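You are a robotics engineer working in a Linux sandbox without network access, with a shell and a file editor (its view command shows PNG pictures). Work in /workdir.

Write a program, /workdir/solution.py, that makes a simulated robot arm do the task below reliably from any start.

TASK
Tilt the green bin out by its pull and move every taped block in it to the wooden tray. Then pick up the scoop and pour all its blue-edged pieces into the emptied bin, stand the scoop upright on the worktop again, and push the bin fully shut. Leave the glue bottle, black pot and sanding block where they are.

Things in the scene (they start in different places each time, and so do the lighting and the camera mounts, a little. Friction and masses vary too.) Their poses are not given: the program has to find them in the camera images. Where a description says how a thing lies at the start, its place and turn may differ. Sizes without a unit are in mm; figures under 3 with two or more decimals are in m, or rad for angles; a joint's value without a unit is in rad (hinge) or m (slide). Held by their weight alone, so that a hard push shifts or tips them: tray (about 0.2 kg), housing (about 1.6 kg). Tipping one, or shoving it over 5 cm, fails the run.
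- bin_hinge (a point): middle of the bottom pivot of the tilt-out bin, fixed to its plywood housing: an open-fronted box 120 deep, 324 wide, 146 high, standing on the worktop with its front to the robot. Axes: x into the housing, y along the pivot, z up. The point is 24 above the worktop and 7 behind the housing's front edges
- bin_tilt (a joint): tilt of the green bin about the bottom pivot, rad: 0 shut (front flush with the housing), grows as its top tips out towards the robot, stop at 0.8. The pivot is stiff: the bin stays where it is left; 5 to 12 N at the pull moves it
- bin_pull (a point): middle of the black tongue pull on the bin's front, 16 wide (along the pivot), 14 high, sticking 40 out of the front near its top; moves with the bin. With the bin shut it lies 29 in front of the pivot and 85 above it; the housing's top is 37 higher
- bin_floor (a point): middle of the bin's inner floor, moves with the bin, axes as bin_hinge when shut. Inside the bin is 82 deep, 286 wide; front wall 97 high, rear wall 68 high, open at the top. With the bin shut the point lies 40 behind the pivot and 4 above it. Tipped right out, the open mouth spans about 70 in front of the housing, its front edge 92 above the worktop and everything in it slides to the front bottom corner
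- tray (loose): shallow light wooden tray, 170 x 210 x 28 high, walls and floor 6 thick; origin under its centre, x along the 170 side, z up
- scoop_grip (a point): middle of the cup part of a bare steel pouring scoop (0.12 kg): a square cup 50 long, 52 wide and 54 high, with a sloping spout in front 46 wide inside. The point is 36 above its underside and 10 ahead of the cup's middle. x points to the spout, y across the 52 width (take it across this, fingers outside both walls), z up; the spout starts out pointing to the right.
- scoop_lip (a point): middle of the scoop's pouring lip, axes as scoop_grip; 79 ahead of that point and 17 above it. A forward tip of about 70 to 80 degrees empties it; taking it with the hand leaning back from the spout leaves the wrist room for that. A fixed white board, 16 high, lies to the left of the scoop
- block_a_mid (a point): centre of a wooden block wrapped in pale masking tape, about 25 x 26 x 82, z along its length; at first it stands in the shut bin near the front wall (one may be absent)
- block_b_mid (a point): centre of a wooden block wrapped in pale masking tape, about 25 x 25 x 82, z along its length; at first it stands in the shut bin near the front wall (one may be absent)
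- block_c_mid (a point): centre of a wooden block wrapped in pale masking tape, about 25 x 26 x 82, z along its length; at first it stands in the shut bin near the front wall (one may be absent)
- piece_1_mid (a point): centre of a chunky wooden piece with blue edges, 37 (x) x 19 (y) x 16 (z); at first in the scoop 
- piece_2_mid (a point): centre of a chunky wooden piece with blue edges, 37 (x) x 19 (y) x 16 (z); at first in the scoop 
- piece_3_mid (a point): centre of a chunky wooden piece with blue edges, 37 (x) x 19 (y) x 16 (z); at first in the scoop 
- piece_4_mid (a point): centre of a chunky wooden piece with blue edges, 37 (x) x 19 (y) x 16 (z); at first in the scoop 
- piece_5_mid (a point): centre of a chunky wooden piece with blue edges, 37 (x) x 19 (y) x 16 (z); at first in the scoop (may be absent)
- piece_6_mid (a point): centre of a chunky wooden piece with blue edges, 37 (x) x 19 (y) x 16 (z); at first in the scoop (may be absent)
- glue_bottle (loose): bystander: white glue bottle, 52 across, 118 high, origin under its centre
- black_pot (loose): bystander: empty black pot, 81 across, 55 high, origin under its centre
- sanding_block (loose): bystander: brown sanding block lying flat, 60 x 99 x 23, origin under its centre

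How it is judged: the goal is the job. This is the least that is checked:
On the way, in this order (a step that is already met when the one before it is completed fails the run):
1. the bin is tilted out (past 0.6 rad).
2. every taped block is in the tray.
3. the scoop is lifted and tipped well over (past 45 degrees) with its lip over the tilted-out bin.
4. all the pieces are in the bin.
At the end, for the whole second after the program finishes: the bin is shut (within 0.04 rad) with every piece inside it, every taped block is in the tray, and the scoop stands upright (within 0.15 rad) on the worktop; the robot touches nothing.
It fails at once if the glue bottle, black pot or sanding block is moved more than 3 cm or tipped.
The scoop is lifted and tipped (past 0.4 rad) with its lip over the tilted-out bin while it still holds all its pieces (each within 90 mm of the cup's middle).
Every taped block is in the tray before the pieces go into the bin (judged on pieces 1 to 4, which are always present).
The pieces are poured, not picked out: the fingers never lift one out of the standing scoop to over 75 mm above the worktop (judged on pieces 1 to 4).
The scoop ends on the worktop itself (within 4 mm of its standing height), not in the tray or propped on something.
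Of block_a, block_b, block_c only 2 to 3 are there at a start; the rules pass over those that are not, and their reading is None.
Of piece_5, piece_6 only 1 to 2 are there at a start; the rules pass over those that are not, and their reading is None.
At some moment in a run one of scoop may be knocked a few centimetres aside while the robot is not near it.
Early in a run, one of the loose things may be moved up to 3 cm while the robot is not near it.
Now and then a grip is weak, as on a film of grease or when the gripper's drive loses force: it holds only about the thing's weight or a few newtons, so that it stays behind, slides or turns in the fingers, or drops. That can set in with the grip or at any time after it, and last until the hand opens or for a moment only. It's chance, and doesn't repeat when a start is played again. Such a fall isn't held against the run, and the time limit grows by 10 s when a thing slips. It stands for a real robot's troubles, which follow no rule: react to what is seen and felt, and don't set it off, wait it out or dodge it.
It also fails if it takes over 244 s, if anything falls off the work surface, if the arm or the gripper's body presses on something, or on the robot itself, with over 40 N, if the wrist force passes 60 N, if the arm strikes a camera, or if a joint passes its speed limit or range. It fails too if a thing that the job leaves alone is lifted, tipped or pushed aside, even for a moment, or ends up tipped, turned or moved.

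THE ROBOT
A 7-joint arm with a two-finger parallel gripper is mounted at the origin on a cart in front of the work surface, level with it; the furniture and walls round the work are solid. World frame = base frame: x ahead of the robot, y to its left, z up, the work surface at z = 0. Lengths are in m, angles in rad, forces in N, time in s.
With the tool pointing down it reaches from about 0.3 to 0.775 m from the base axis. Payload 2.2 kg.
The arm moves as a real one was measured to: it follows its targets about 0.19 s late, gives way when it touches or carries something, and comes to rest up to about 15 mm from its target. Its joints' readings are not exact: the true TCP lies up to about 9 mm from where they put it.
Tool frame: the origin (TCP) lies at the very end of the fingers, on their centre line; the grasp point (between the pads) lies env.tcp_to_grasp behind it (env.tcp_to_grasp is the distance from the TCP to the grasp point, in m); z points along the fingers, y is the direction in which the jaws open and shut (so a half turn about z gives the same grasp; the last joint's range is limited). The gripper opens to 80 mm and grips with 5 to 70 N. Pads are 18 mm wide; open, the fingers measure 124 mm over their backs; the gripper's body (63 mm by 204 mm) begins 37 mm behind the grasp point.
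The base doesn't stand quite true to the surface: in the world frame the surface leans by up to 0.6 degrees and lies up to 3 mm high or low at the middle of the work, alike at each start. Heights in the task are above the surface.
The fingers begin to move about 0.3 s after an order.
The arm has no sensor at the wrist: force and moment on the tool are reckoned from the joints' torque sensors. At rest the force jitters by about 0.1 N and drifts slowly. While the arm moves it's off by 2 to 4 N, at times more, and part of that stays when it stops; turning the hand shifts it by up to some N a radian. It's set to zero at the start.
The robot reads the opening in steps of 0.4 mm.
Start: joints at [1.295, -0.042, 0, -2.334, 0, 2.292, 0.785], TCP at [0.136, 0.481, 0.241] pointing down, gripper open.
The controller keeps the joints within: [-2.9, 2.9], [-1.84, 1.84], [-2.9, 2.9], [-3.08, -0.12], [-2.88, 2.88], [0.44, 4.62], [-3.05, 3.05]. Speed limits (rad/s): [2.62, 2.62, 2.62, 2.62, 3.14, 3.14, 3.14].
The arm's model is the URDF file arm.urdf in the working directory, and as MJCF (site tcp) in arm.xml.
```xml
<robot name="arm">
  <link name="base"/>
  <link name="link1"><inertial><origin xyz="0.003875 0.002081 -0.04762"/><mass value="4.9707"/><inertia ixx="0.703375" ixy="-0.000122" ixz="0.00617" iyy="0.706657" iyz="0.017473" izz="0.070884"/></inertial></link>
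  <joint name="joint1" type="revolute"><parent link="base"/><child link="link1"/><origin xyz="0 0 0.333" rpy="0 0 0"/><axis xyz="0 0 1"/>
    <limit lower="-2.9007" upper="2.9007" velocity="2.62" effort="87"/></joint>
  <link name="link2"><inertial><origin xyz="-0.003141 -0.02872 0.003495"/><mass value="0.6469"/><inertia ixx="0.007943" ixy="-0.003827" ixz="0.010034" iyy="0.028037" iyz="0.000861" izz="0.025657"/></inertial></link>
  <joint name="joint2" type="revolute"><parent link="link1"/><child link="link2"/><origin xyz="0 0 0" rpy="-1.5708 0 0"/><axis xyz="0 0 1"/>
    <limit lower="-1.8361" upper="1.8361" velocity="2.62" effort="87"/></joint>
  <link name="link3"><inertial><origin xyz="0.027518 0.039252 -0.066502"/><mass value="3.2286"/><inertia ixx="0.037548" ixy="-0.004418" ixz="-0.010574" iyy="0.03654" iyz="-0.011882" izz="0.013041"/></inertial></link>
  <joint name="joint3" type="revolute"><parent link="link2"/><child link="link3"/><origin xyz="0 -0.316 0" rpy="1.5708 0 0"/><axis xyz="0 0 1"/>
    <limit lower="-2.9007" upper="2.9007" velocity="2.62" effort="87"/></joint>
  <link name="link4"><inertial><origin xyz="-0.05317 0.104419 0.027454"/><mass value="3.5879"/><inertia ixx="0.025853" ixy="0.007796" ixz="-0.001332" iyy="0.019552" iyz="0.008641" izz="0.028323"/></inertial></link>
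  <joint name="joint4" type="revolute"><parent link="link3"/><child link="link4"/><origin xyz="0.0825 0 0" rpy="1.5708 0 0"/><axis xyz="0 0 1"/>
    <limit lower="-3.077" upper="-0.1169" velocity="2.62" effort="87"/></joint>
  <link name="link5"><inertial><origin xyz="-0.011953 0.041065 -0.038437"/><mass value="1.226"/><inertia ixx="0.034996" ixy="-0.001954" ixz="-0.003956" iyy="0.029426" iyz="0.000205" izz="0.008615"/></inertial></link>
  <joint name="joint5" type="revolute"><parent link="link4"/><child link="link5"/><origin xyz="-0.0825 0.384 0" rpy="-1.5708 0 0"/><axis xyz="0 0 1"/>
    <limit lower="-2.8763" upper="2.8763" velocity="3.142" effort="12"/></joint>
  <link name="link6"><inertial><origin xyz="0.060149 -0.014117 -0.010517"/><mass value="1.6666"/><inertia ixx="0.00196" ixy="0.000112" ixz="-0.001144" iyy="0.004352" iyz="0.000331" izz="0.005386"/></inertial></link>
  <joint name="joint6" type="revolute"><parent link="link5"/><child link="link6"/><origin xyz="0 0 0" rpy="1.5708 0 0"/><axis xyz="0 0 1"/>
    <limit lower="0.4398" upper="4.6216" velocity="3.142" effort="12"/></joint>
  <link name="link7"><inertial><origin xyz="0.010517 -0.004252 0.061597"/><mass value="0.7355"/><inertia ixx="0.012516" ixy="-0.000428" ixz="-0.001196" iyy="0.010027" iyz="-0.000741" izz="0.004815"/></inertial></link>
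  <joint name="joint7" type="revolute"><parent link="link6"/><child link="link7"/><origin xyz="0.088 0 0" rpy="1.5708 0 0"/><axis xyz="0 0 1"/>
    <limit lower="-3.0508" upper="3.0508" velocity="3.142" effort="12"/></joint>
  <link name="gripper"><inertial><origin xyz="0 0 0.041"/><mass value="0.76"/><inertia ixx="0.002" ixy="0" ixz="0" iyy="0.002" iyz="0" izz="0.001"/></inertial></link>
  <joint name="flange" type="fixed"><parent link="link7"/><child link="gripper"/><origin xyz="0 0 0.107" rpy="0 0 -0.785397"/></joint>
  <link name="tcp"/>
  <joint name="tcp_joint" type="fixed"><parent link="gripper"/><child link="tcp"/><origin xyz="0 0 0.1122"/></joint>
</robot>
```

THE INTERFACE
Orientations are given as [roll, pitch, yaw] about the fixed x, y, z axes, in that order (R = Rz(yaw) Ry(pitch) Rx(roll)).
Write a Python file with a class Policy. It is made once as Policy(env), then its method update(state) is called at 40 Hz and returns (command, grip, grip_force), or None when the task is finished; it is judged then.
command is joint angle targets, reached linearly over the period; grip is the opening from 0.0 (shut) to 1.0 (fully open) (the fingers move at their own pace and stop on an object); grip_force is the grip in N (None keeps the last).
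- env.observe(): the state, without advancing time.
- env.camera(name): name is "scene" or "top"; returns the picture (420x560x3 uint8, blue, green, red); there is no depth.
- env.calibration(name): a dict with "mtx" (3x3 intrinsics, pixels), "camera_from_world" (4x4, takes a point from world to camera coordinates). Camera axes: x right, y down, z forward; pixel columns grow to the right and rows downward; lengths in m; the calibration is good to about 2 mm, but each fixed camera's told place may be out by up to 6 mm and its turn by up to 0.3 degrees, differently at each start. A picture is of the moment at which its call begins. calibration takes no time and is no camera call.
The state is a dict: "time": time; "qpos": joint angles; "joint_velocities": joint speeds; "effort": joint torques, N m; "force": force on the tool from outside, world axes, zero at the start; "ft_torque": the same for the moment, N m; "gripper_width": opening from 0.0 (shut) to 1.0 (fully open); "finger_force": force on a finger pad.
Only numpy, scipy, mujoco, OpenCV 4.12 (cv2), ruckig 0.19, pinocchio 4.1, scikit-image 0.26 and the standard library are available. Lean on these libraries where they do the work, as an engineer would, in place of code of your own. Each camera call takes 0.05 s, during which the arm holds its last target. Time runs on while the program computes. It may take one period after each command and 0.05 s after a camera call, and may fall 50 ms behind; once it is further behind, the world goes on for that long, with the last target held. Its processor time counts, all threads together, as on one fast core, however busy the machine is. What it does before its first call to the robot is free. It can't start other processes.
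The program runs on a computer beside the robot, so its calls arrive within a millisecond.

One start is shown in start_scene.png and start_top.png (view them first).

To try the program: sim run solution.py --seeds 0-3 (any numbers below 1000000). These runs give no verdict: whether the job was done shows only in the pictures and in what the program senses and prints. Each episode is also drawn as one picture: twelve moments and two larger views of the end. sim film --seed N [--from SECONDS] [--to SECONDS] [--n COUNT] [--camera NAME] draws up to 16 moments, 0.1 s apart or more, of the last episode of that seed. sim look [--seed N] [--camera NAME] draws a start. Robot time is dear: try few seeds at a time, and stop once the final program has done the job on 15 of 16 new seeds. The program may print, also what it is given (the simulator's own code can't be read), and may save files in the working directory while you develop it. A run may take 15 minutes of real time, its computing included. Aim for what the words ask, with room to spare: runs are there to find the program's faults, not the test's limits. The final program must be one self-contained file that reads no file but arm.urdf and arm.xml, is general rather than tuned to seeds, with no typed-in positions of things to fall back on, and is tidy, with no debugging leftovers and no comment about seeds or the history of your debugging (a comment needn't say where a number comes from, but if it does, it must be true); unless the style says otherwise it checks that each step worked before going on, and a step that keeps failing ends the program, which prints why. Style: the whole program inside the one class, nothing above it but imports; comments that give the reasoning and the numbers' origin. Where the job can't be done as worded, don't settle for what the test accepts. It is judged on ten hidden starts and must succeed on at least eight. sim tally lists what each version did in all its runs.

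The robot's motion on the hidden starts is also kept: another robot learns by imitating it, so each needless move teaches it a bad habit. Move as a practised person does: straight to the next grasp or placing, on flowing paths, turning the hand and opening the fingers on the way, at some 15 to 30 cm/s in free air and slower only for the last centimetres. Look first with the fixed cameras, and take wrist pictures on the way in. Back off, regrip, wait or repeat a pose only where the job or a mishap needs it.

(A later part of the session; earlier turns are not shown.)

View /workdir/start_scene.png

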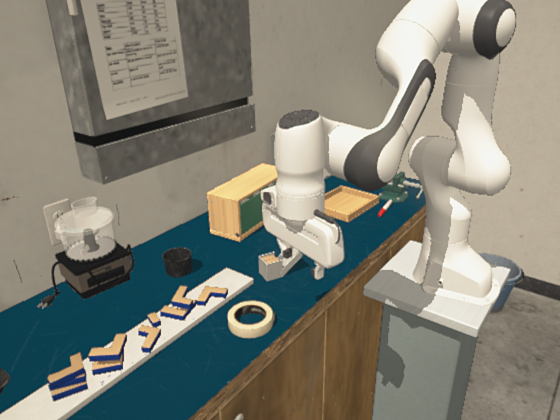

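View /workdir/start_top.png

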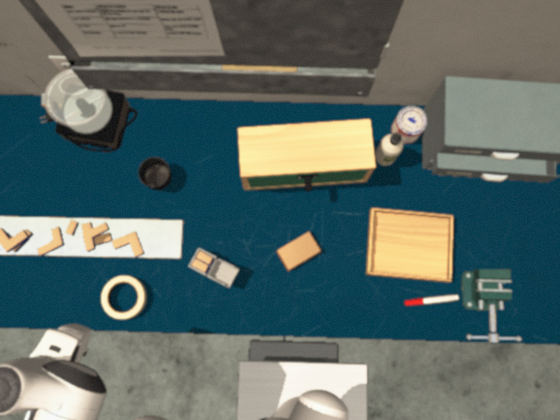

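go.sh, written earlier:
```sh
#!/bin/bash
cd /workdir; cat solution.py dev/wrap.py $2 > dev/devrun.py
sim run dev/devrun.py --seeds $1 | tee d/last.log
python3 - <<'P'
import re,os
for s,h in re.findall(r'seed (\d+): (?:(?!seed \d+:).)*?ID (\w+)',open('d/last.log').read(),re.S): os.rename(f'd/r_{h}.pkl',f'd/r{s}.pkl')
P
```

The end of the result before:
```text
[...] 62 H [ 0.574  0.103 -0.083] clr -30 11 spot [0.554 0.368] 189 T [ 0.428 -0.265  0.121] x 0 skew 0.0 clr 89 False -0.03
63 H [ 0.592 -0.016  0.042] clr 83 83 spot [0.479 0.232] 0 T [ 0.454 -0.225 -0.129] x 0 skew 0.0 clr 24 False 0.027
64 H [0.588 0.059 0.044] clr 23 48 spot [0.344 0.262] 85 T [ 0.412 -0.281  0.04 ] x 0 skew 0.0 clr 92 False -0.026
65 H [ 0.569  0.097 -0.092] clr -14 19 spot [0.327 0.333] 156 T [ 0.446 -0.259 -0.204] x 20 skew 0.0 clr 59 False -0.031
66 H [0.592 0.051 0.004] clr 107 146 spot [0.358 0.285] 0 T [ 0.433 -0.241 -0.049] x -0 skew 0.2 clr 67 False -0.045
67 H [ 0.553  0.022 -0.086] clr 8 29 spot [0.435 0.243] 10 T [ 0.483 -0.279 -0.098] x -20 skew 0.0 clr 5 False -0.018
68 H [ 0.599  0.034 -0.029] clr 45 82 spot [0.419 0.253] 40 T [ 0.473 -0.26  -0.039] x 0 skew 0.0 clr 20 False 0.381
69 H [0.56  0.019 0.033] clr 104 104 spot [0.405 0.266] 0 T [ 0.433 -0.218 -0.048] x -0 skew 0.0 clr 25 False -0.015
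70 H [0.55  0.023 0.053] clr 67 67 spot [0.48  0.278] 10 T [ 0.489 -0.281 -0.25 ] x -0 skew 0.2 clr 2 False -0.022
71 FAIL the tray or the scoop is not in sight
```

```bash
cd /workdir && sed -n 1,560p solution.py
```

```bash
cd /workdir && ls dev d pics | head -150; cat dev/go.sh dev/wrap.py dev/plan.py dev/ed.py
```

```text
import collections
import itertools

import cv2
import numpy as np
import pinocchio as pin
from scipy.interpolate import CubicSpline
from scipy.ndimage import map_coordinates


class Policy:
    """Empty the tilt-out bin into the tray, pour the scoop into the bin, and shut the bin.

    Everything is located in the top camera by fitting the known shapes to the picture. A thing's pose is
    (x, y, yaw) as that camera sees it; `offset` turns such a place into one for the arm. After each step the
    next one is chosen from what was last seen and felt, so a slip or a knock only changes that choice.
    The steps are generators that yield one command per control period. Units are m, rad, N and s.
    """

    DT = 0.025

    # The arm behaves like joint springs plus springs at the flange, with dry friction and about 0.1 s of dead
    # time. This model matches a recording of free-air moves; feeding it forward gives millimetre tracking.
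    JOINT_K = np.array([40, 30, 50, 25, 35, 25, 10.0])
    JOINT_D = np.array([5.8, 7.6, 6.7, 5.7, 3.8, 2.0, 1.35])
    FLANGE_K = np.array([400, 400, 400, 15, 15, 15.0])
    FLANGE_D = np.array([37, 37, 37, 2, 2, 2.0])
    FRICTION = np.array([0.68, 0.97, 0.55, 0.82, 0.88, 0.79, 0.32])
    DEAD_TICKS = 4
    ARMATURE = np.array([0.175, 0.14, 0.111, 0.136, 0.0451, 0.0313, 0.0281])  # from arm.xml

    # Boxes as (x, y, z) ranges, from the task's dimensions. The housing's origin is on the worktop under the
    # pivot, the bin's is the pivot, the scoop's is under scoop_grip and the hand's is the grasp point.
    HOUSING = ((-0.007, 0.113), (-0.162, 0.162), (0.0, 0.146))
    BIN = ((-0.007, 0.084), (-0.146, 0.146), (0.0, 0.101))
    TRAY = ((-0.085, 0.085), (-0.105, 0.105), (0.0, 0.028))
    SANDING_BLOCK = ((-0.03, 0.03), (-0.0495, 0.0495), (0.0, 0.023))
    BLOCK = ((-0.041, 0.041), (-0.0125, 0.0125), (0.0, 0.025))
    PIECE = ((-0.0185, 0.0185), (-0.0095, 0.0095), (0.0, 0.016))
    CUP = ((-0.035, 0.015), (-0.026, 0.026), (0.0, 0.054))
    HAND_BODY = ((-0.0315, 0.0315), (-0.102, 0.102), (-0.1, -0.037))
    PIVOT_HEIGHT = 0.024
    FULL_TILT = 0.8
    TRAY_FLOOR = 0.006
    # The lip, and the tops of the spout's side rails as estimated from pictures.
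    SPOUT_END = ((0.079, -0.026, 0.053), (0.079, 0.026, 0.053), (0.068, -0.026, 0.067), (0.068, 0.026, 0.067))
    # The spout rises about 50 mm over 64 mm, and a knocked scoop can come to rest tipped forward on that slope.
    SPOUT_SLOPE = 0.66

    # Grasp points in each thing's own frame. "Lean" is the hand's tilt from vertical, wrist towards the robot
    # (for the scoop: away from the spout).
    PULL_GRASP = np.array([-0.036, 0.0, 0.086])  # outer half of the tongue, for leverage and room
    BLOCK_GRASP = np.array([0.0185, 0.0, 0.068])  # near the top end, fingertips clear of the front wall
    BLOCK_LEAN = 0.31  # fits the hand's body between the bin's rim and the housing's top
    SCOOP_GRASP = np.array([-0.001, 0.0, 0.04])  # about over the centre of mass, so that it hangs level
    SCOOP_LEAN = 0.47  # leaves the hand's body 9 mm from the cup's back edge

    TRIES = 4

    class Mishap(Exception):
        """A step went wrong in a way that another try may mend."""

    class Failure(Exception):
        """The job cannot go on."""

    def __init__(self, env):
        self.env = env
        self.model = pin.buildModelFromUrdf("arm.urdf")
        self.model.armature = self.ARMATURE
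        self.data = self.model.createData()
        self.tcp = self.model.getFrameId("tcp")
        self.flange = self.model.getFrameId("gripper")
        x, y, z = self.HAND_BODY
        self.body_points = self._corners((np.linspace(*x, 3), np.linspace(*y, 18), np.linspace(*z, 3)))

        self.strokes = []  # overlapping joint-space moves still under way
        self.pace = 1.0  # rate of the strokes' clock, run down to brake
        self.qd = np.zeros(7)
        self.bias = np.zeros(7)  # integrated torque error
        self.push = np.zeros(3)  # force to exert on what is held
        self.yielding = False  # in contact: no position feedback, so that the arm stays soft
        self.opening, self.squeeze = 0.08, 25.0
        self.held, self.held_width = None, 0.0
        self.guarding = True
        self.needs_firm_grip = False

        self.offset = np.zeros(3)
        self.hand_seen = False
        self.housing = self.tray = self.scoop = self.sanding_block = None
        self.tilt = 0.0
        self.scoop_tip, self.tip_known = 0.0, True
        self.loaded = True  # the scoop has pieces in it
        self.poured = False
        self.block_count = 0
        self.blocks = []  # places along the pivot of the blocks in the bin
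        self.laid = []  # places along the tray's y of the blocks in the tray
        self.stray = None  # (shape, pose) of a block or piece lying on the worktop
        self.inspected = False
        self.job = self._job()

    def update(self, state):
        self.state = state
        try:
            return next(self.job, None)
        except self.Failure as why:
            print(f"Stopped: {why}.")
            return None

    # ------------------------------------------------------------------ the job

    def _job(self):
        self.q = self.q_goal = np.array(self.state["qpos"])
        self.goal = self._fk(self.q)
        self.plan = collections.deque([self.q] * (self.DEAD_TICKS + 1), self.DEAD_TICKS + 1)
        self._first_look()
        tries = collections.Counter()
        while step := self._next_step():
            name = step.__name__.strip("_").replace("_", " ")
            tries[name] += 1
            if tries[name] > self.TRIES + {"move block": 3, "fetch stray": 8, "stand scoop": 2}.get(name, 0):
                raise self.Failure(f"the step '{name}' keeps failing")
            try:
                yield from step()
            except self.Mishap as why:
                print(f"{self.state['time']:.1f} s, {name}: {why}.")
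                try:
                    yield from self._recover()
                except self.Mishap as why:
                    raise self.Failure(f"while backing away, {why}")
        print("Done: blocks in the tray, pieces in the shut bin, scoop upright.")

    def _next_step(self):
        if self.held == "scoop":
            return self._stand_scoop
        is_open = self.tilt > 0.68
        if self.stray:
            if self._stray_grasp(self.tilt)[0] < 0 and is_open:
                return self._tuck_bin
            into_bin = self.stray[0] is self.PIECE and self.poured
            return self._open_bin if into_bin and self.tilt < 0.25 else self._fetch_stray
        if self.loaded:
            if is_open and self.blocks:
                return self._move_block
            if is_open and len(self.laid) < self.block_count:
                raise self.Failure("a block is neither in the bin nor in the tray, nor in sight on the worktop")
            # The hand's long body reaches over the open bin when it takes a scoop that stands close to it.
            # Such a scoop is moved aside first. Once the bin is open, a slighter margin has to do.
            if self._scoop_grasp(self.FULL_TILT)[0] < (-0.003 if is_open else 0.008):
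                return self._tuck_bin if is_open else self._shift_scoop
            return self._pour if is_open else self._open_bin
        if self.tilt > 0.03:
            return self._shut_bin
        if self.scoop_tip:
            return self._shift_scoop
        return None if self.inspected else self._inspect

    def _recover(self):
        """Come to rest, get the hand out of the way, and find out where things are now."""
        dropped = self.held
        self.guarding = self.needs_firm_grip = False
        yield from self._brake()
        self.guarding = True
        if self.held == "scoop" and self._width() > self.held_width - 0.008:
            return
        self.held = None
        self.opening = max(self.opening, min(self._width() + 0.02, 0.08), 0.046)
        yield from self._wait_for_fingers()
        pos, rot = self.goal
        way_out = np.array([0, 0, 0.5]) - rot[:, 2]
        pos = pos + way_out * max(0.175 - pos[2], 0) / way_out[2]
        yield from self._move(pos, rot, speed=0.12, until=0.5)
        # 125 mm in front of the pivot the hand hides neither the bin nor its pull.
        x, y, _ = self._local(self.housing, pos)
        if x > -0.125 and abs(y) < 0.2:
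            yield from self._move(self._place(self.housing, [-0.125, y, pos[2]]), rot)
        yield from self._rest(0.1)
        scoop = self.scoop
        found = self._survey()
        block_missing = self.tilt > 0.68 and len(self.blocks) + len(self.laid) < self.block_count
        scoop_fell = dropped == "scoop" and not (found and np.linalg.norm((self.scoop - scoop)[:2]) < 0.015)
        if not self.hand_seen:
            # A miss this early may come from the offset between camera and arm, so measure it now.
            yield from self._travel(self._place(self.housing, [-0.11, 0, 0.16]), self._hand(self.housing[2], 0.27))
            self._find_hand()
        if block_missing or scoop_fell or dropped == "piece" or self.stray:
            yield from self._look_everywhere()

    def _look_everywhere(self):
        """Swing the arm aside to the right, where it hides none of the work from either camera."""
        if self.goal[0][2] < 0.17:
            yield from self._move(self.goal[0] * [1, 1, 0] + [0, 0, 0.18], self.goal[1], speed=0.13, until=0.5)
        yield from self._travel(np.array([0.21, -0.38, 0.24]), self._hand(-0.9, 0))
        yield from self._rest(0.1)
        if not self._survey(anywhere=True):
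            raise self.Failure("the scoop is not standing anywhere on the worktop")
        if len(self.blocks) + len(self.laid) < self.block_count:
            self.laid = max(self.laid, self._blocks_in_tray(), key=len)
        self._find_stray()

    def _inspect(self):
        """Draw back far enough for the camera to see the pull and the scoop, and check both."""
        yield from self._travel(self._place(self.housing, [-0.125, -0.09, 0.175]), self._hand(self.housing[2], 0.2))
        yield from self._rest(0.1)
        if not self._survey():
            yield from self._look_everywhere()
        self.inspected = True

    # ------------------------------------------------------------------ the bin

    def _take_pull(self, lean, squeeze):
        rot = self._hand(self.housing[2], lean)
        grasp = self._in_bin(self.PULL_GRASP)
        self.opening, self.squeeze = 0.052, squeeze
        way_in = self._hand(self.housing[2], min(lean, 0.55))[:, 2]
        yield from self._travel(grasp + self.offset - 0.09 * way_in, rot, until=0.7)
        yield from self._move(grasp + self.offset, rot, speed=0.09, until=0.8)
        if not self.hand_seen:
            self._find_hand()
            yield from self._move(grasp + self.offset, rot, until=0.25)
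        yield from self._grip("pull", 0.016)

    def _open_bin(self):
        """Tilt the bin out by pressing its pull down.

        The housing slides at about 6 N, which is less than a level pull needs. So the force points mostly down,
        which also pins the housing, and it grows until the bin follows. The pull turns between the pads, which
        keeps the hand upright enough to pass over the things in front of the bin.
        """
        tilt0, lean0 = self.tilt, min(0.27 + 0.6 * self.tilt, 0.55)
        yield from self._take_pull(lean0, 25.0)
        self._look()
        self._find_housing()
        origin = self._in_bin(self.PULL_GRASP)
        self._learn_offset(origin)
        aimed, height = self.goal[0], self._here()[0][2]
        tilts = np.linspace(tilt0, 1.0, 40)
        drops = [origin[2] - self._in_bin(self.PULL_GRASP, tilt)[2] for tilt in tilts]
        load = 0.0
        for t in np.arange(self.DT, 4.0, self.DT):
            tilt = np.interp(height - self._here()[0][2], drops, tilts)
            wanted = tilt0 + (0.78 - tilt0) * self._ease(min(t / 2.2, 1))
            if tilt > 0.77 and t > 1.8:
                break
            load = np.clip(load + 40 * self.DT * (wanted - tilt), 0, 14)
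            self.push = self._turn(self.housing[2]) @ [-0.3 * (1 - tilt / 0.8), 0, -1] * (load + min(16 * t, 5))
            self.goal = (aimed + self._in_bin(self.PULL_GRASP, (wanted + tilt) / 2) - origin,
                         self._hand(self.housing[2], lean0 + (0.55 - lean0) * self._ease(min(t / 1.5, 1))))
            self.q_goal = self._ik(*self.goal, self.q_goal)
            yield self._tick()
        yield from self._let_go(0.046)
        if self.tilt < 0.68:
            raise self.Mishap("the bin has not come out far enough")
        if not self.block_count:
            if not 2 <= len(self.blocks) <= 3:
                raise self.Mishap(f"{len(self.blocks)} blocks are in sight in the bin")
            self.block_count = len(self.blocks)
        yield from self._back_off(0.05)

    def _swing_in(self, tilt, lean):
        """Push the bin in, to `tilt`, by its pull.

        A force alone would slide or tip the housing before the pivot gives. With a hard grip and the hand
        turning as far as the bin does, the wrist supplies the moment instead.
        """
        tilt0 = self.tilt
        yield from self._follow(lambda s: (self._in_bin(self.PULL_GRASP, tilt0 + s * (tilt - tilt0)) + self.offset,
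                                           self._hand(self.housing[2], lean + s * (0.1 - lean))),
                                0.8 + 1.4 * (tilt0 - tilt))
        yield from self._rest(0.1)
        yield from self._let_go(0.046)
        self.tilt, self.blocks = max(tilt, 0.0), []
        yield from self._move(self.goal[0] + self._turn(self.housing[2]) @ [-0.06, 0, 0.05], self.goal[1],
                              speed=0.1, until=0.4)

    def _tuck_bin(self):
        """Push the bin half in, to give the hand room in front of it."""
        yield from self._take_pull(0.55, 70.0)
        yield from self._swing_in(0.35, 0.55)

    def _shut_bin(self):
        lean = max(self.tilt + 0.1, 0.2)
        self.inspected = False
        yield from self._take_pull(lean, 70.0)
        # This is the first clear view into the scoop since the pour.
        self._look()
        self._find_scoop()
        if self.loaded:
            raise self.Mishap("some pieces are still in the scoop")
        # Aiming a little past shut seats the bin against its stop.
        yield from self._swing_in(-0.08, lean)

    # --------------------------------------------------------------- the blocks

    def _move_block(self):
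        rot = self._hand(self.housing[2], self.BLOCK_LEAN)
        grasp = self._in_bin(self.BLOCK_GRASP + [0, min(self.blocks), 0]) + self.offset
        # Steep enough to clear the rim, flat enough for the block's foot to pass the housing's top.
        way_out = -self._hand(self.housing[2], 0.5)[:, 2]
        # A light grip is ample for a block, and lets it turn between the pads when it is laid down.
        self.opening, self.squeeze = 0.046, 12.0
        yield from self._travel(grasp + 0.08 * way_out, rot, until=0.68)
        yield from self._move(grasp, rot, speed=0.09, until=0.75)
        yield from self._grip("block", 0.025)
        self._look()
        self._find_tray()
        self.yielding = False
        yield from self._move(grasp + 0.125 * way_out, rot, speed=0.12, until=0.5)

        # The block hangs at the bin's slope. Its foot is set on the tray's floor and the hand swings about
        # that edge until the block lies flat, so it is never dropped.
        centre, yaw = self._tray_slot()
        rot = self._hand(yaw, self.BLOCK_LEAN)
        foot = centre + self.offset + self._turn(yaw) @ [self.BLOCK[0][1], 0, 0]
        from_foot = self.BLOCK_GRASP - [-0.001, 0, 0.004]  # the foot's edge was in the bin's inner corner

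        def laying(s):
            return foot + self._turn(yaw, self.tilt + s * (np.pi / 2 - self.tilt)) @ from_foot, rot

        yield from self._travel(laying(0)[0] + [0, 0, 0.085], rot, until=0.62)
        yield from self._move(*laying(0), speed=0.1, until=0.65)
        self.yielding = True
        yield from self._follow(laying, 0.9, until=0.8)
        yield from self._leave_in_tray(centre)

    def _leave_in_tray(self, centre):
        self.laid.append(self._local(self.tray, centre)[1])
        yield from self._let_go(0.046)
        yield from self._move(self.goal[0] + [0, 0, 0.125], self.goal[1], speed=0.13, until=0.4)

    def _tray_slot(self):
        """Where to lay the next block (its underside's middle), and at what yaw."""
        # Blocks lie side by side, 52 mm apart: room for a finger between them and beside the tray's walls.
        reach = 0.052 if self.block_count > 2 else 0.028
        ys = np.linspace(-reach, reach, 27)
        gaps = np.min([np.abs(ys - y) for y in self.laid + [1.0]], axis=0)
        y = ys[np.argmax(np.minimum(gaps, 0.051))]
        # The row is shifted or turned only if the hand's body would otherwise meet the bin or another tall thing.
        options = []
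        for skew, x in itertools.product((0, 0.2, -0.2), (0, 0.02, -0.02)):
            yaw = self.tray[2] + skew
            rot = self._hand(yaw, self.BLOCK_LEAN)
            # The hand comes in 10 mm beyond the block's middle and 57 mm up, and ends 23 mm short and 20 mm up.
            first, last = (self._place(self.tray, [[x, -reach, self.TRAY_FLOOR], [x, reach, self.TRAY_FLOOR]])
                           + self._turn(yaw) @ shift for shift in ([0.01, 0, 0.057], [-0.023, 0, 0.02]))
            to_bin = min(self._body_clearance(pos, rot, self.tilt) for pos in [*first, *last])
            underside = self._corners(((-0.02, 0.02), self.HAND_BODY[1], self.HAND_BODY[2][1:])) @ rot.T
            to_rest = self._room(self.room_round_tray, underside + last[:, None]).min()
            options.append((min(to_bin, 0.01) + 0.5 * min(to_rest, 0.006), x, yaw))
        _, x, yaw = max(options, key=lambda option: option[0])
        return self._place(self.tray, [x, y, self.TRAY_FLOOR]), yaw

    # ---------------------------------------------------------------- the scoop

    def _scoop_hand(self, yaw, tip=0.0, roll=0.0):
        """The hand's orientation for a scoop at this yaw and forward tip; the half turn suits joint 7's range."""
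        lean = self._hand(0, self.SCOOP_LEAN - tip) @ np.diag([-1.0, -1.0, 1.0])
        return self._turn(yaw) @ pin.rpy.rotate("x", roll) @ lean

    def _scoop_grasp(self, tilt):
        """(clearance, position, orientation) of the squarest grasp that keeps the hand's body off the bin."""
        pos = self._place(self.scoop, self._tipped(self.SCOOP_GRASP, self.scoop_tip))
        options = []
        for skew, roll in ((0, 0), (0.15, 0), (-0.15, 0), (0.15, 0.12), (-0.15, 0.12), (0.3, 0.15), (-0.3, 0.15)):
            rot = self._scoop_hand(self.scoop[2] + skew, self.scoop_tip, roll)
            options.append((self._body_clearance(pos, rot, tilt), pos, rot))
            if options[-1][0] > 0.008:
                break
        return max(options, key=lambda option: option[0])

    def _scoop_spot(self):
        """The nearest bare place for the scoop that is out of the way of all work at the bin."""
        yaw = self.housing[2] - np.pi / 2
        footprint = self._corners((np.linspace(-0.035, 0.079, 7), self.CUP[1], [0]))
        footprint = np.vstack([footprint, [[0, -0.052, 0], [0, 0.052, 0]]]) @ self._turn(yaw).T  # and the fingers
        steps = np.arange(-0.22, 0.221, 0.01)
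        shifts = self._corners((steps, steps, [0]))
        spots = shifts[np.argsort(np.linalg.norm(shifts, axis=1))] + [*self.scoop[:2], 0]
        points = spots[:, None] + footprint
        bare = self._room(self.room, points).min(1) > 0.016
        # While the bin is pushed shut the wrist hangs low, up to about 120 mm left of the pull.
        aside = self._local(self.housing, points)[..., 1].min(1) > 0.13
        for spot in spots[bare & aside & (np.linalg.norm(spots, axis=1) > 0.4)]:
            if self._body_clearance(spot + self.SCOOP_GRASP, self._scoop_hand(yaw), self.FULL_TILT) > 0.03:
                return np.array([*spot[:2], yaw])
        raise self.Failure("there is no clear place to stand the scoop")

    def _take_scoop(self):
        """Grip the scoop across its cup; returns the yaw that the jaws give it."""
        self.opening, self.squeeze = 0.08, 40.0
        _, grasp, rot = self._scoop_grasp(self.tilt)
        yield from self._travel(grasp + self.offset - 0.11 * rot[:, 2], rot, until=0.8)
        # It may have been knocked since it was last seen.
        self._look()
        self._find_scoop()
        clearance, seen, rot = self._scoop_grasp(self.tilt)
        if clearance < -0.003:
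            raise self.Mishap("the scoop stands too close to the bin")
        if np.linalg.norm(seen - grasp) > 0.006:
            yield from self._move(seen + self.offset - 0.08 * rot[:, 2], rot, speed=0.1, until=0.6)
        yield from self._move(seen + self.offset, rot, speed=0.1, until=0.8)
        yield from self._grip("scoop", 0.052)
        yaw = np.arctan2(-rot[0, 1], rot[1, 1])
        self.spot, self.yielding = np.array([*self.scoop[:2], yaw]), False
        return yaw

    def _shift_scoop(self):
        """Lift the scoop a little, to stand it upright out of the way."""
        self.inspected = False
        yaw = yield from self._take_scoop()
        if self.loaded:
            self.spot = self._scoop_spot()
        yield from self._move(self.goal[0] + [0, 0, 0.042], self._scoop_hand(yaw), speed=0.07, until=0.55)

    def _pour(self):
        yaw = yield from self._take_scoop()
        # With a weak grip the scoop would turn or fall and spill, so it is then set down and gripped anew.
        self.needs_firm_grip = True
        level = self._scoop_hand(yaw)
        yield from self._move(self.goal[0] - 0.135 * level[:, 2], level, speed=0.11, until=0.55)
        # The scoop pours along the bin, midway between rim and housing. At this height the hand's body clears
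        # the housing's top, and the lip of the fully tipped scoop is just above the rim.
        yaw = self.housing[2] - np.pi / 2
        over = self._place(self.housing, [-0.04, 0.06, 0.18]) + self.offset
        yield from self._travel(over, self._scoop_hand(yaw), speed=0.14, until=0.75)
        yield from self._move(over, self._scoop_hand(yaw, 0.7), turn=0.7, until=0.55)
        self.poured = True
        # The pieces slide over this range; turning slowly lets them trickle out.
        yield from self._move(over, self._scoop_hand(yaw, 1.42), turn=0.42)
        yield from self._rest(0.2)
        self.needs_firm_grip = self.loaded = False
        self.spot = self._scoop_spot()

    def _stand_scoop(self):
        pos, rot = self.goal
        if pos[2] > 0.16:
            yield from self._move(pos, self._scoop_hand(np.arctan2(-rot[0, 1], rot[1, 1])), turn=0.9, until=0.55)
        rot = self._scoop_hand(self.spot[2])
        stand = self._place(self.spot, self.SCOOP_GRASP) + self.offset
        if pos[2] > 0.16:
            yield from self._travel(stand - 0.125 * rot[:, 2], rot, speed=0.16, until=0.55)
        elif np.linalg.norm((stand - pos)[:2]) > 0.06:
            yield from self._move(stand + [0, 0, 0.042], rot, speed=0.13, until=0.6)
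        yield from self._move(stand + [0, 0, 0.012], rot, speed=0.11, until=0.62)
        # The last bit is slow, and aims a little below the worktop so that the scoop is down before it is let go.
        self.yielding = True
        yield from self._move(stand - [0, 0, 0.004], rot, speed=0.02, until=0.75)
        self.scoop, self.scoop_tip, self.tip_known = self.spot, 0.0, False
        yield from self._let_go(0.08)
        if self.poured and self.tilt > 0.68:
            self.loaded = self.loaded or not self._pieces_in_bin()
            self._find_stray()
        yield from self._back_off(0.115)

    # ------------------------------------------------------ things that fell out

    def _stray_grasp(self, tilt):
        """(clearance, position, orientation) for the stray; jaws that close askew turn it square."""
        shape, pose = self.stray
        bearing = np.arctan2(pose[1], pose[0])
        yaw = bearing + (pose[2] - bearing + np.pi / 2) % np.pi - np.pi / 2
        pos = np.array([pose[0], pose[1], 0.014])
        skews = (0, 0.4, -0.4, 0.7, -0.7) if shape is self.BLOCK else (0, 0.3, -0.3)
        options = []
        for skew, lean in itertools.product(skews, (0.15, 0.5, -0.3)):
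            rot = self._hand(yaw + skew, lean)
            body = self.body_points @ rot.T + pos
            to_scoop = self._box_distance(self._local(self.scoop, body), ((-0.035, 0.09), self.CUP[1], (0, 0.07)))
            options.append((min(self._body_clearance(pos, rot, tilt), to_scoop, 0.008), pos, rot))
        return max(options, key=lambda option: option[0])

    def _fetch_stray(self):
        """Take a fallen block to the tray; a fallen piece to the scoop or, after the pour, to the bin."""
        shape = self.stray[0]
        width = 2 * shape[1][1]
        clearance, grasp, rot = self._stray_grasp(self.tilt)
        if clearance < -0.008:
            raise self.Failure("something has fallen where the hand cannot reach it")
        grasp = grasp + self.offset
        self.opening, self.squeeze = (0.066 if shape is self.BLOCK else 0.042), 20.0
        yield from self._travel(grasp - 0.15 * rot[:, 2], rot, until=0.7)
        yield from self._move(grasp, rot, speed=0.1, until=0.85)
        yield from self._grip("block" if shape is self.BLOCK else "piece", width)
        self.stray, self.yielding = None, False
        yield from self._move(grasp - 0.15 * rot[:, 2], rot, speed=0.13, until=0.6)
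        if shape is self.BLOCK:
            centre, yaw = self._tray_slot()
            target, rot = centre + [0, 0, 0.014], self._hand(yaw, np.arcsin(rot[2, 0]))
        elif self.poured:
            target, rot = self._in_bin([0.025, 0, 0.085]), self._hand(self.housing[2], self.BLOCK_LEAN)
        else:
            target = self._place(self.scoop, self._tipped([0.01, 0, 0.075], self.scoop_tip))
            rot = self._scoop_hand(self.scoop[2], self.SCOOP_LEAN)
        above = target + self.offset - rot[:, 2] * (0.165 - target[2])
        yield from self._travel(above, rot, until=0.65)
        yield from self._move(target + self.offset, rot, speed=0.1, until=0.7)
        self.yielding = True
        yield from self._rest(0)
        if shape is self.BLOCK:
            yield from self._leave_in_tray(centre)
        else:
            yield from self._let_go(width + 0.016)
            yield from self._move(above, rot, speed=0.13, until=0.5)
        if shape is self.PIECE or len(self.blocks) + len(self.laid) < self.block_count:
            yield from self._look_everywhere()

    # -------------------------------------------------------------------- vision

    def _first_look(self):
        top, side = self.env.calibration("top"), self.env.calibration("scene")
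        self.focal = top["mtx"][0][0]
        self.camera, self.side_camera = (np.asarray(c["mtx"]) @ np.asarray(c["camera_from_world"])[:3]
                                         for c in (top, side))
        self._look()
        self.bare_at_start = cv2.erode(self.bare, np.ones((3, 3)))
        self._find_housing()
        self.shut_reading = self._pull_reading()
        self._find_tray()
        self._find_scoop(anywhere=True)
        if self.tray is None or self.scoop is None:
            raise self.Failure("the tray or the scoop is not in sight")
        self._find_sanding_block()
        if self.sanding_block is None:
            self.sanding_block = self.tray  # not seen apart from the others; this masks nothing more
        self._map_worktop()

    def _survey(self, anywhere=False):
        """Take a picture and update everything that shows in it; returns whether the scoop was seen."""
        self._look()
        self._find_housing()
        self._find_tilt()
        self._find_tray()
        found = self._find_scoop(anywhere)
        if self.tilt > 0.68 and not self.poured:
            self._find_blocks()
        if found and self.held is None:
            self._map_worktop()
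        return found

    def _look(self):
        """Take a picture and sort it by colour. The ratios hold in shadow, where brightness would not."""
        self.q_seen = np.array(self.env.observe()["qpos"])
        picture = cv2.GaussianBlur(self.env.camera("top"), (3, 3), 0.6).astype(np.float32)
        self.blue, self.green, self.red = cv2.split(picture)
        # Read from sample pictures: the blue worktop is below -0.15, steel and tape near 0, wood above 0.1.
        self.warmth = (self.red - self.blue) / (self.red + self.blue + 10)
        self.wood = self._ramp(self.warmth, 0.1, 0.16) * (self.red > 60)
        # The pieces' edges are a pure blue; the worktop's has much green in it.
        self.navy = (self.blue > 1.3 * self.green + 5) & (self.blue - self.green > 2 * (self.green - self.red) + 15)
        self.bare = ((self.warmth < -0.1) & (self.blue > self.green) & ~self.navy).astype(np.uint8)

        # What the arm may hide: generous tubes along its links, and the hand.
        pos, rot = self._fk(self.q_seen)
        chain = [self.data.oMi[joint].translation.copy() for joint in (2, 3, 4, 5, 7)] + [pos - 0.14 * rot[:, 2]]
        self.hidden = self._silhouette(self._corners(self.HAND_BODY[:2] + ((-0.1, 0.009),)) @ rot.T + pos)
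        for a, b, radius in zip(chain, chain[1:], (0.09, 0.1, 0.105, 0.085, 0.06)):
            depth = min(self.camera[2] @ [*a, 1], self.camera[2] @ [*b, 1])
            ends = np.round(self._project(np.array([a, b]))).astype(int)
            cv2.line(self.hidden, tuple(ends[0]), tuple(ends[1]), 1, int(2 * radius * self.focal / depth))

    def _find_housing(self):
```

```text
d:
e_e7cc64.pkl
e_fe096e.pkl
id.pkl
last.log
m.png
m2.png
old
probe.log
r0.pkl
r1.pkl
r2.pkl
r3.pkl
r4.pkl
r5.pkl
r6.pkl
r7.pkl
r8.pkl
r9.pkl
s0.pkl
s1.pkl
s10.pkl
s11.pkl
s12.pkl
s13.pkl
s14.pkl
s15.pkl
s16.pkl
s17.pkl
s18.pkl
s19.pkl
s2.pkl
s20.pkl
s21.pkl
s22.pkl
s23.pkl
s3.pkl
s4.pkl
s5.pkl
s6.pkl
s7.pkl
s8.pkl
s9.pkl

dev:
an.py
devrun.py
ed.py
ends.py
ev.py
exp1.py
exp2.py
go.sh
hand.py
id.py
id2.py
kin.py
off.py
off2.py
plan.py
probe.py
stat.py
u.py
v1.py
v1_solution.py
vis.py
wr.py
wrap.py
z.py

pics:
film_28_0.png
film_28_1.png
film_29_2.png
film_30_1.png
film_32_0.png
film_32_1.png
film_40_2.png
film_40_3.png
film_40_4.png
film_40_5.png
film_40_6.png
film_40_7.png
film_40_8.png
film_40_9.png
film_43_0.png
film_43_1.png
film_43_2.png
look_1.png
look_10.png
look_11.png
look_12.png
look_13.png
look_14.png
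look_15.png
look_16.png
look_17.png
look_18.png
look_19.png
look_2.png
look_20.png
look_21.png
look_22.png
look_23.png
look_24.png
look_25.png
look_26.png
look_27.png
look_28.png
look_29.png
look_3.png
look_30.png
look_31.png
look_32.png
look_33.png
look_34.png
look_35.png
look_36.png
look_37.png
look_38.png
look_39.png
look_4.png
look_40.png
look_41.png
look_42.png
look_43.png
look_44.png
look_45.png
look_46.png
look_47.png
look_48.png
look_49.png
look_5.png
look_50.png
look_51.png
look_52.png
look_53.png
look_54.png
look_55.png
look_56.png
look_57.png
look_58.png
look_59.png
look_6.png
look_60.png
look_61.png
look_62.png
look_63.png
look_64.png
look_65.png
#!/bin/bash
cd /workdir; cat solution.py dev/wrap.py $2 > dev/devrun.py
sim run dev/devrun.py --seeds $1 | tee d/last.log
python3 - <<'P'
import re,os
for s,h in re.findall(r'seed (\d+): (?:(?!seed \d+:).)*?ID (\w+)',open('d/last.log').read(),re.S): os.rename(f'd/r_{h}.pkl',f'd/r{s}.pkl')
P

import pickle as _pk, hashlib as _h, sys as _sys
_Base = Policy
class Policy(_Base):
    def __init__(s, env):
        s.L=[]; s.pics=[]; s.notes=[]
        class E:
            tcp_to_grasp=env.tcp_to_grasp
            calibration=staticmethod(env.calibration); observe=staticmethod(env.observe)
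            @staticmethod
            def camera(n):
                im=env.camera(n); s.pics.append(dict(t=s.state['time'],cam=n,im=im,st=s.state,housing=s.housing,tilt=s.tilt,offset=s.offset,scoop=s.scoop,tray=s.tray,tip=s.scoop_tip,loaded=s.loaded,poured=s.poured,who=s.who())); return im
        super().__init__(E)
        np.set_printoptions(precision=3,suppress=True,linewidth=200)
    def who(s):
        f=_sys._getframe(); n=[]
        while f: n.append(f.f_code.co_name); f=f.f_back
        return [x for x in n if x.startswith('_') and x not in('_look','_job','_tick','_stroke','_follow','_survey')][:3]
    def _note(s,*a):
        s.notes.append('%.2f '%s.state['time']+' '.join('%.3f'%x if isinstance(x,(float,np.floating)) else str(x) for x in a))
    def _next_step(s):
        r=super()._next_step(); s._note('STEP',r and r.__name__); return r
    def _survey(s,anywhere=False):
        r=super()._survey(anywhere); s._note('  survey H',s.housing,'tilt',s.tilt,'T',s.tray,'S',s.scoop,s.scoop_tip,bool(r),'loaded',bool(s.loaded),'B',np.array(s.blocks)); return r
    def _find_hand(s): super()._find_hand(); s._note('  hand',(s.offset*1000).round(1))
    def _learn_offset(s,x): super()._learn_offset(x); s._note('  offset',(s.offset*1000).round(1))
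    def _find_stray(s): super()._find_stray(); s._note('  stray',s.stray)
    def _grip(s,t,w):
        yield from super()._grip(t,w); s._note('  grip',t,round(s._width()*1000,1),round(s.state['finger_force']),((s._here()[0]-s.goal[0])*1000).round(1))
    def _tick(s):
        r=super()._tick()
        s.L.append(dict(s.state,cmd=r[0],qd=s.q,p=s._fk(s.plan[0])[0],pm=s._here()[0],g=s.opening,sq=s.squeeze,y=s.yielding,who=s.who(),push=s.push,bias=s.bias)); return r
    def update(s,st):
        try: r=super().update(st)
        except Exception:
            import traceback; print(traceback.format_exc()); r=None
        if r is None:
            ct=s.env.calibration('top'); n=_h.md5(np.asarray(ct['camera_from_world']).tobytes()).hexdigest()[:6]; print('ID',n)
            s.env.camera('top'); s.env.camera('scene')
            _pk.dump(dict(log=s.L,pics=s.pics,notes=s.notes,ctop=ct,cscene=s.env.calibration('scene')),open(f'/workdir/d/r_{n}.pkl','wb'))
        return r
# planning decisions over all the saved layouts
import sys; sys.path.insert(0,'dev'); sys.path.insert(0,'.')
from u import *
import solution
np.set_printoptions(precision=3,suppress=True,linewidth=220)
d2=pickle.load(open('d/s2.pkl','rb'))
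for sd in range(72):
    d=pickle.load(open(f'd/s{sd}.pkl','rb')) if sd<24 else dict(d2,top=[cv2.imread(f'pics/look_{sd-5}.png')])
    class E:
        tcp_to_grasp=.0088
        calibration=lambda n:d['c'+n]; camera=lambda n:d[n][0]; observe=lambda:d['st']
    p=solution.Policy(E)
    try:
        p._first_look(); g=p._scoop_grasp(.8)[0]; g0=p._scoop_grasp(0)[0]; sp=p._scoop_spot(); p.tilt=.8; p.block_count=3; c,y=p._tray_slot()
        l=p._local(p.tray,c); rot=p._hand(y,.31); cl=min(p._body_clearance(p._place(p.tray,[l[0],.052,.006])+p._turn(y)@s,rot,.8) for s in([.01,0,.057],[-.023,0,.02]))
        print(sd,'H',p.housing,'clr %.0f %.0f'%(g*1e3,g0*1e3),'spot',sp[:2],'%.0f'%(np.linalg.norm((sp-p.scoop)[:2])*1e3),'T',p.tray,'x %.0f skew %.1f clr %.0f'%(l[0]*1e3,y-p.tray[2],cl*1e3),p.sanding_block is p.tray,round(p.shut_reading,3))
    except p.Failure as w: print(sd,'FAIL',w)
class Ed:
    def __init__(s): s.t=open('/workdir/solution.py').read()
    def rep(s,a,b):
        assert s.t.count(a)==1,(s.t.count(a),a); s.t=s.t.replace(a,b)
    def between(s,a,b,new):
        i=s.t.index(a);j=s.t.index(b,i); s.t=s.t[:i]+new+s.t[j:]
    def save(s): open('/workdir/solution.py','w').write(s.t)
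```

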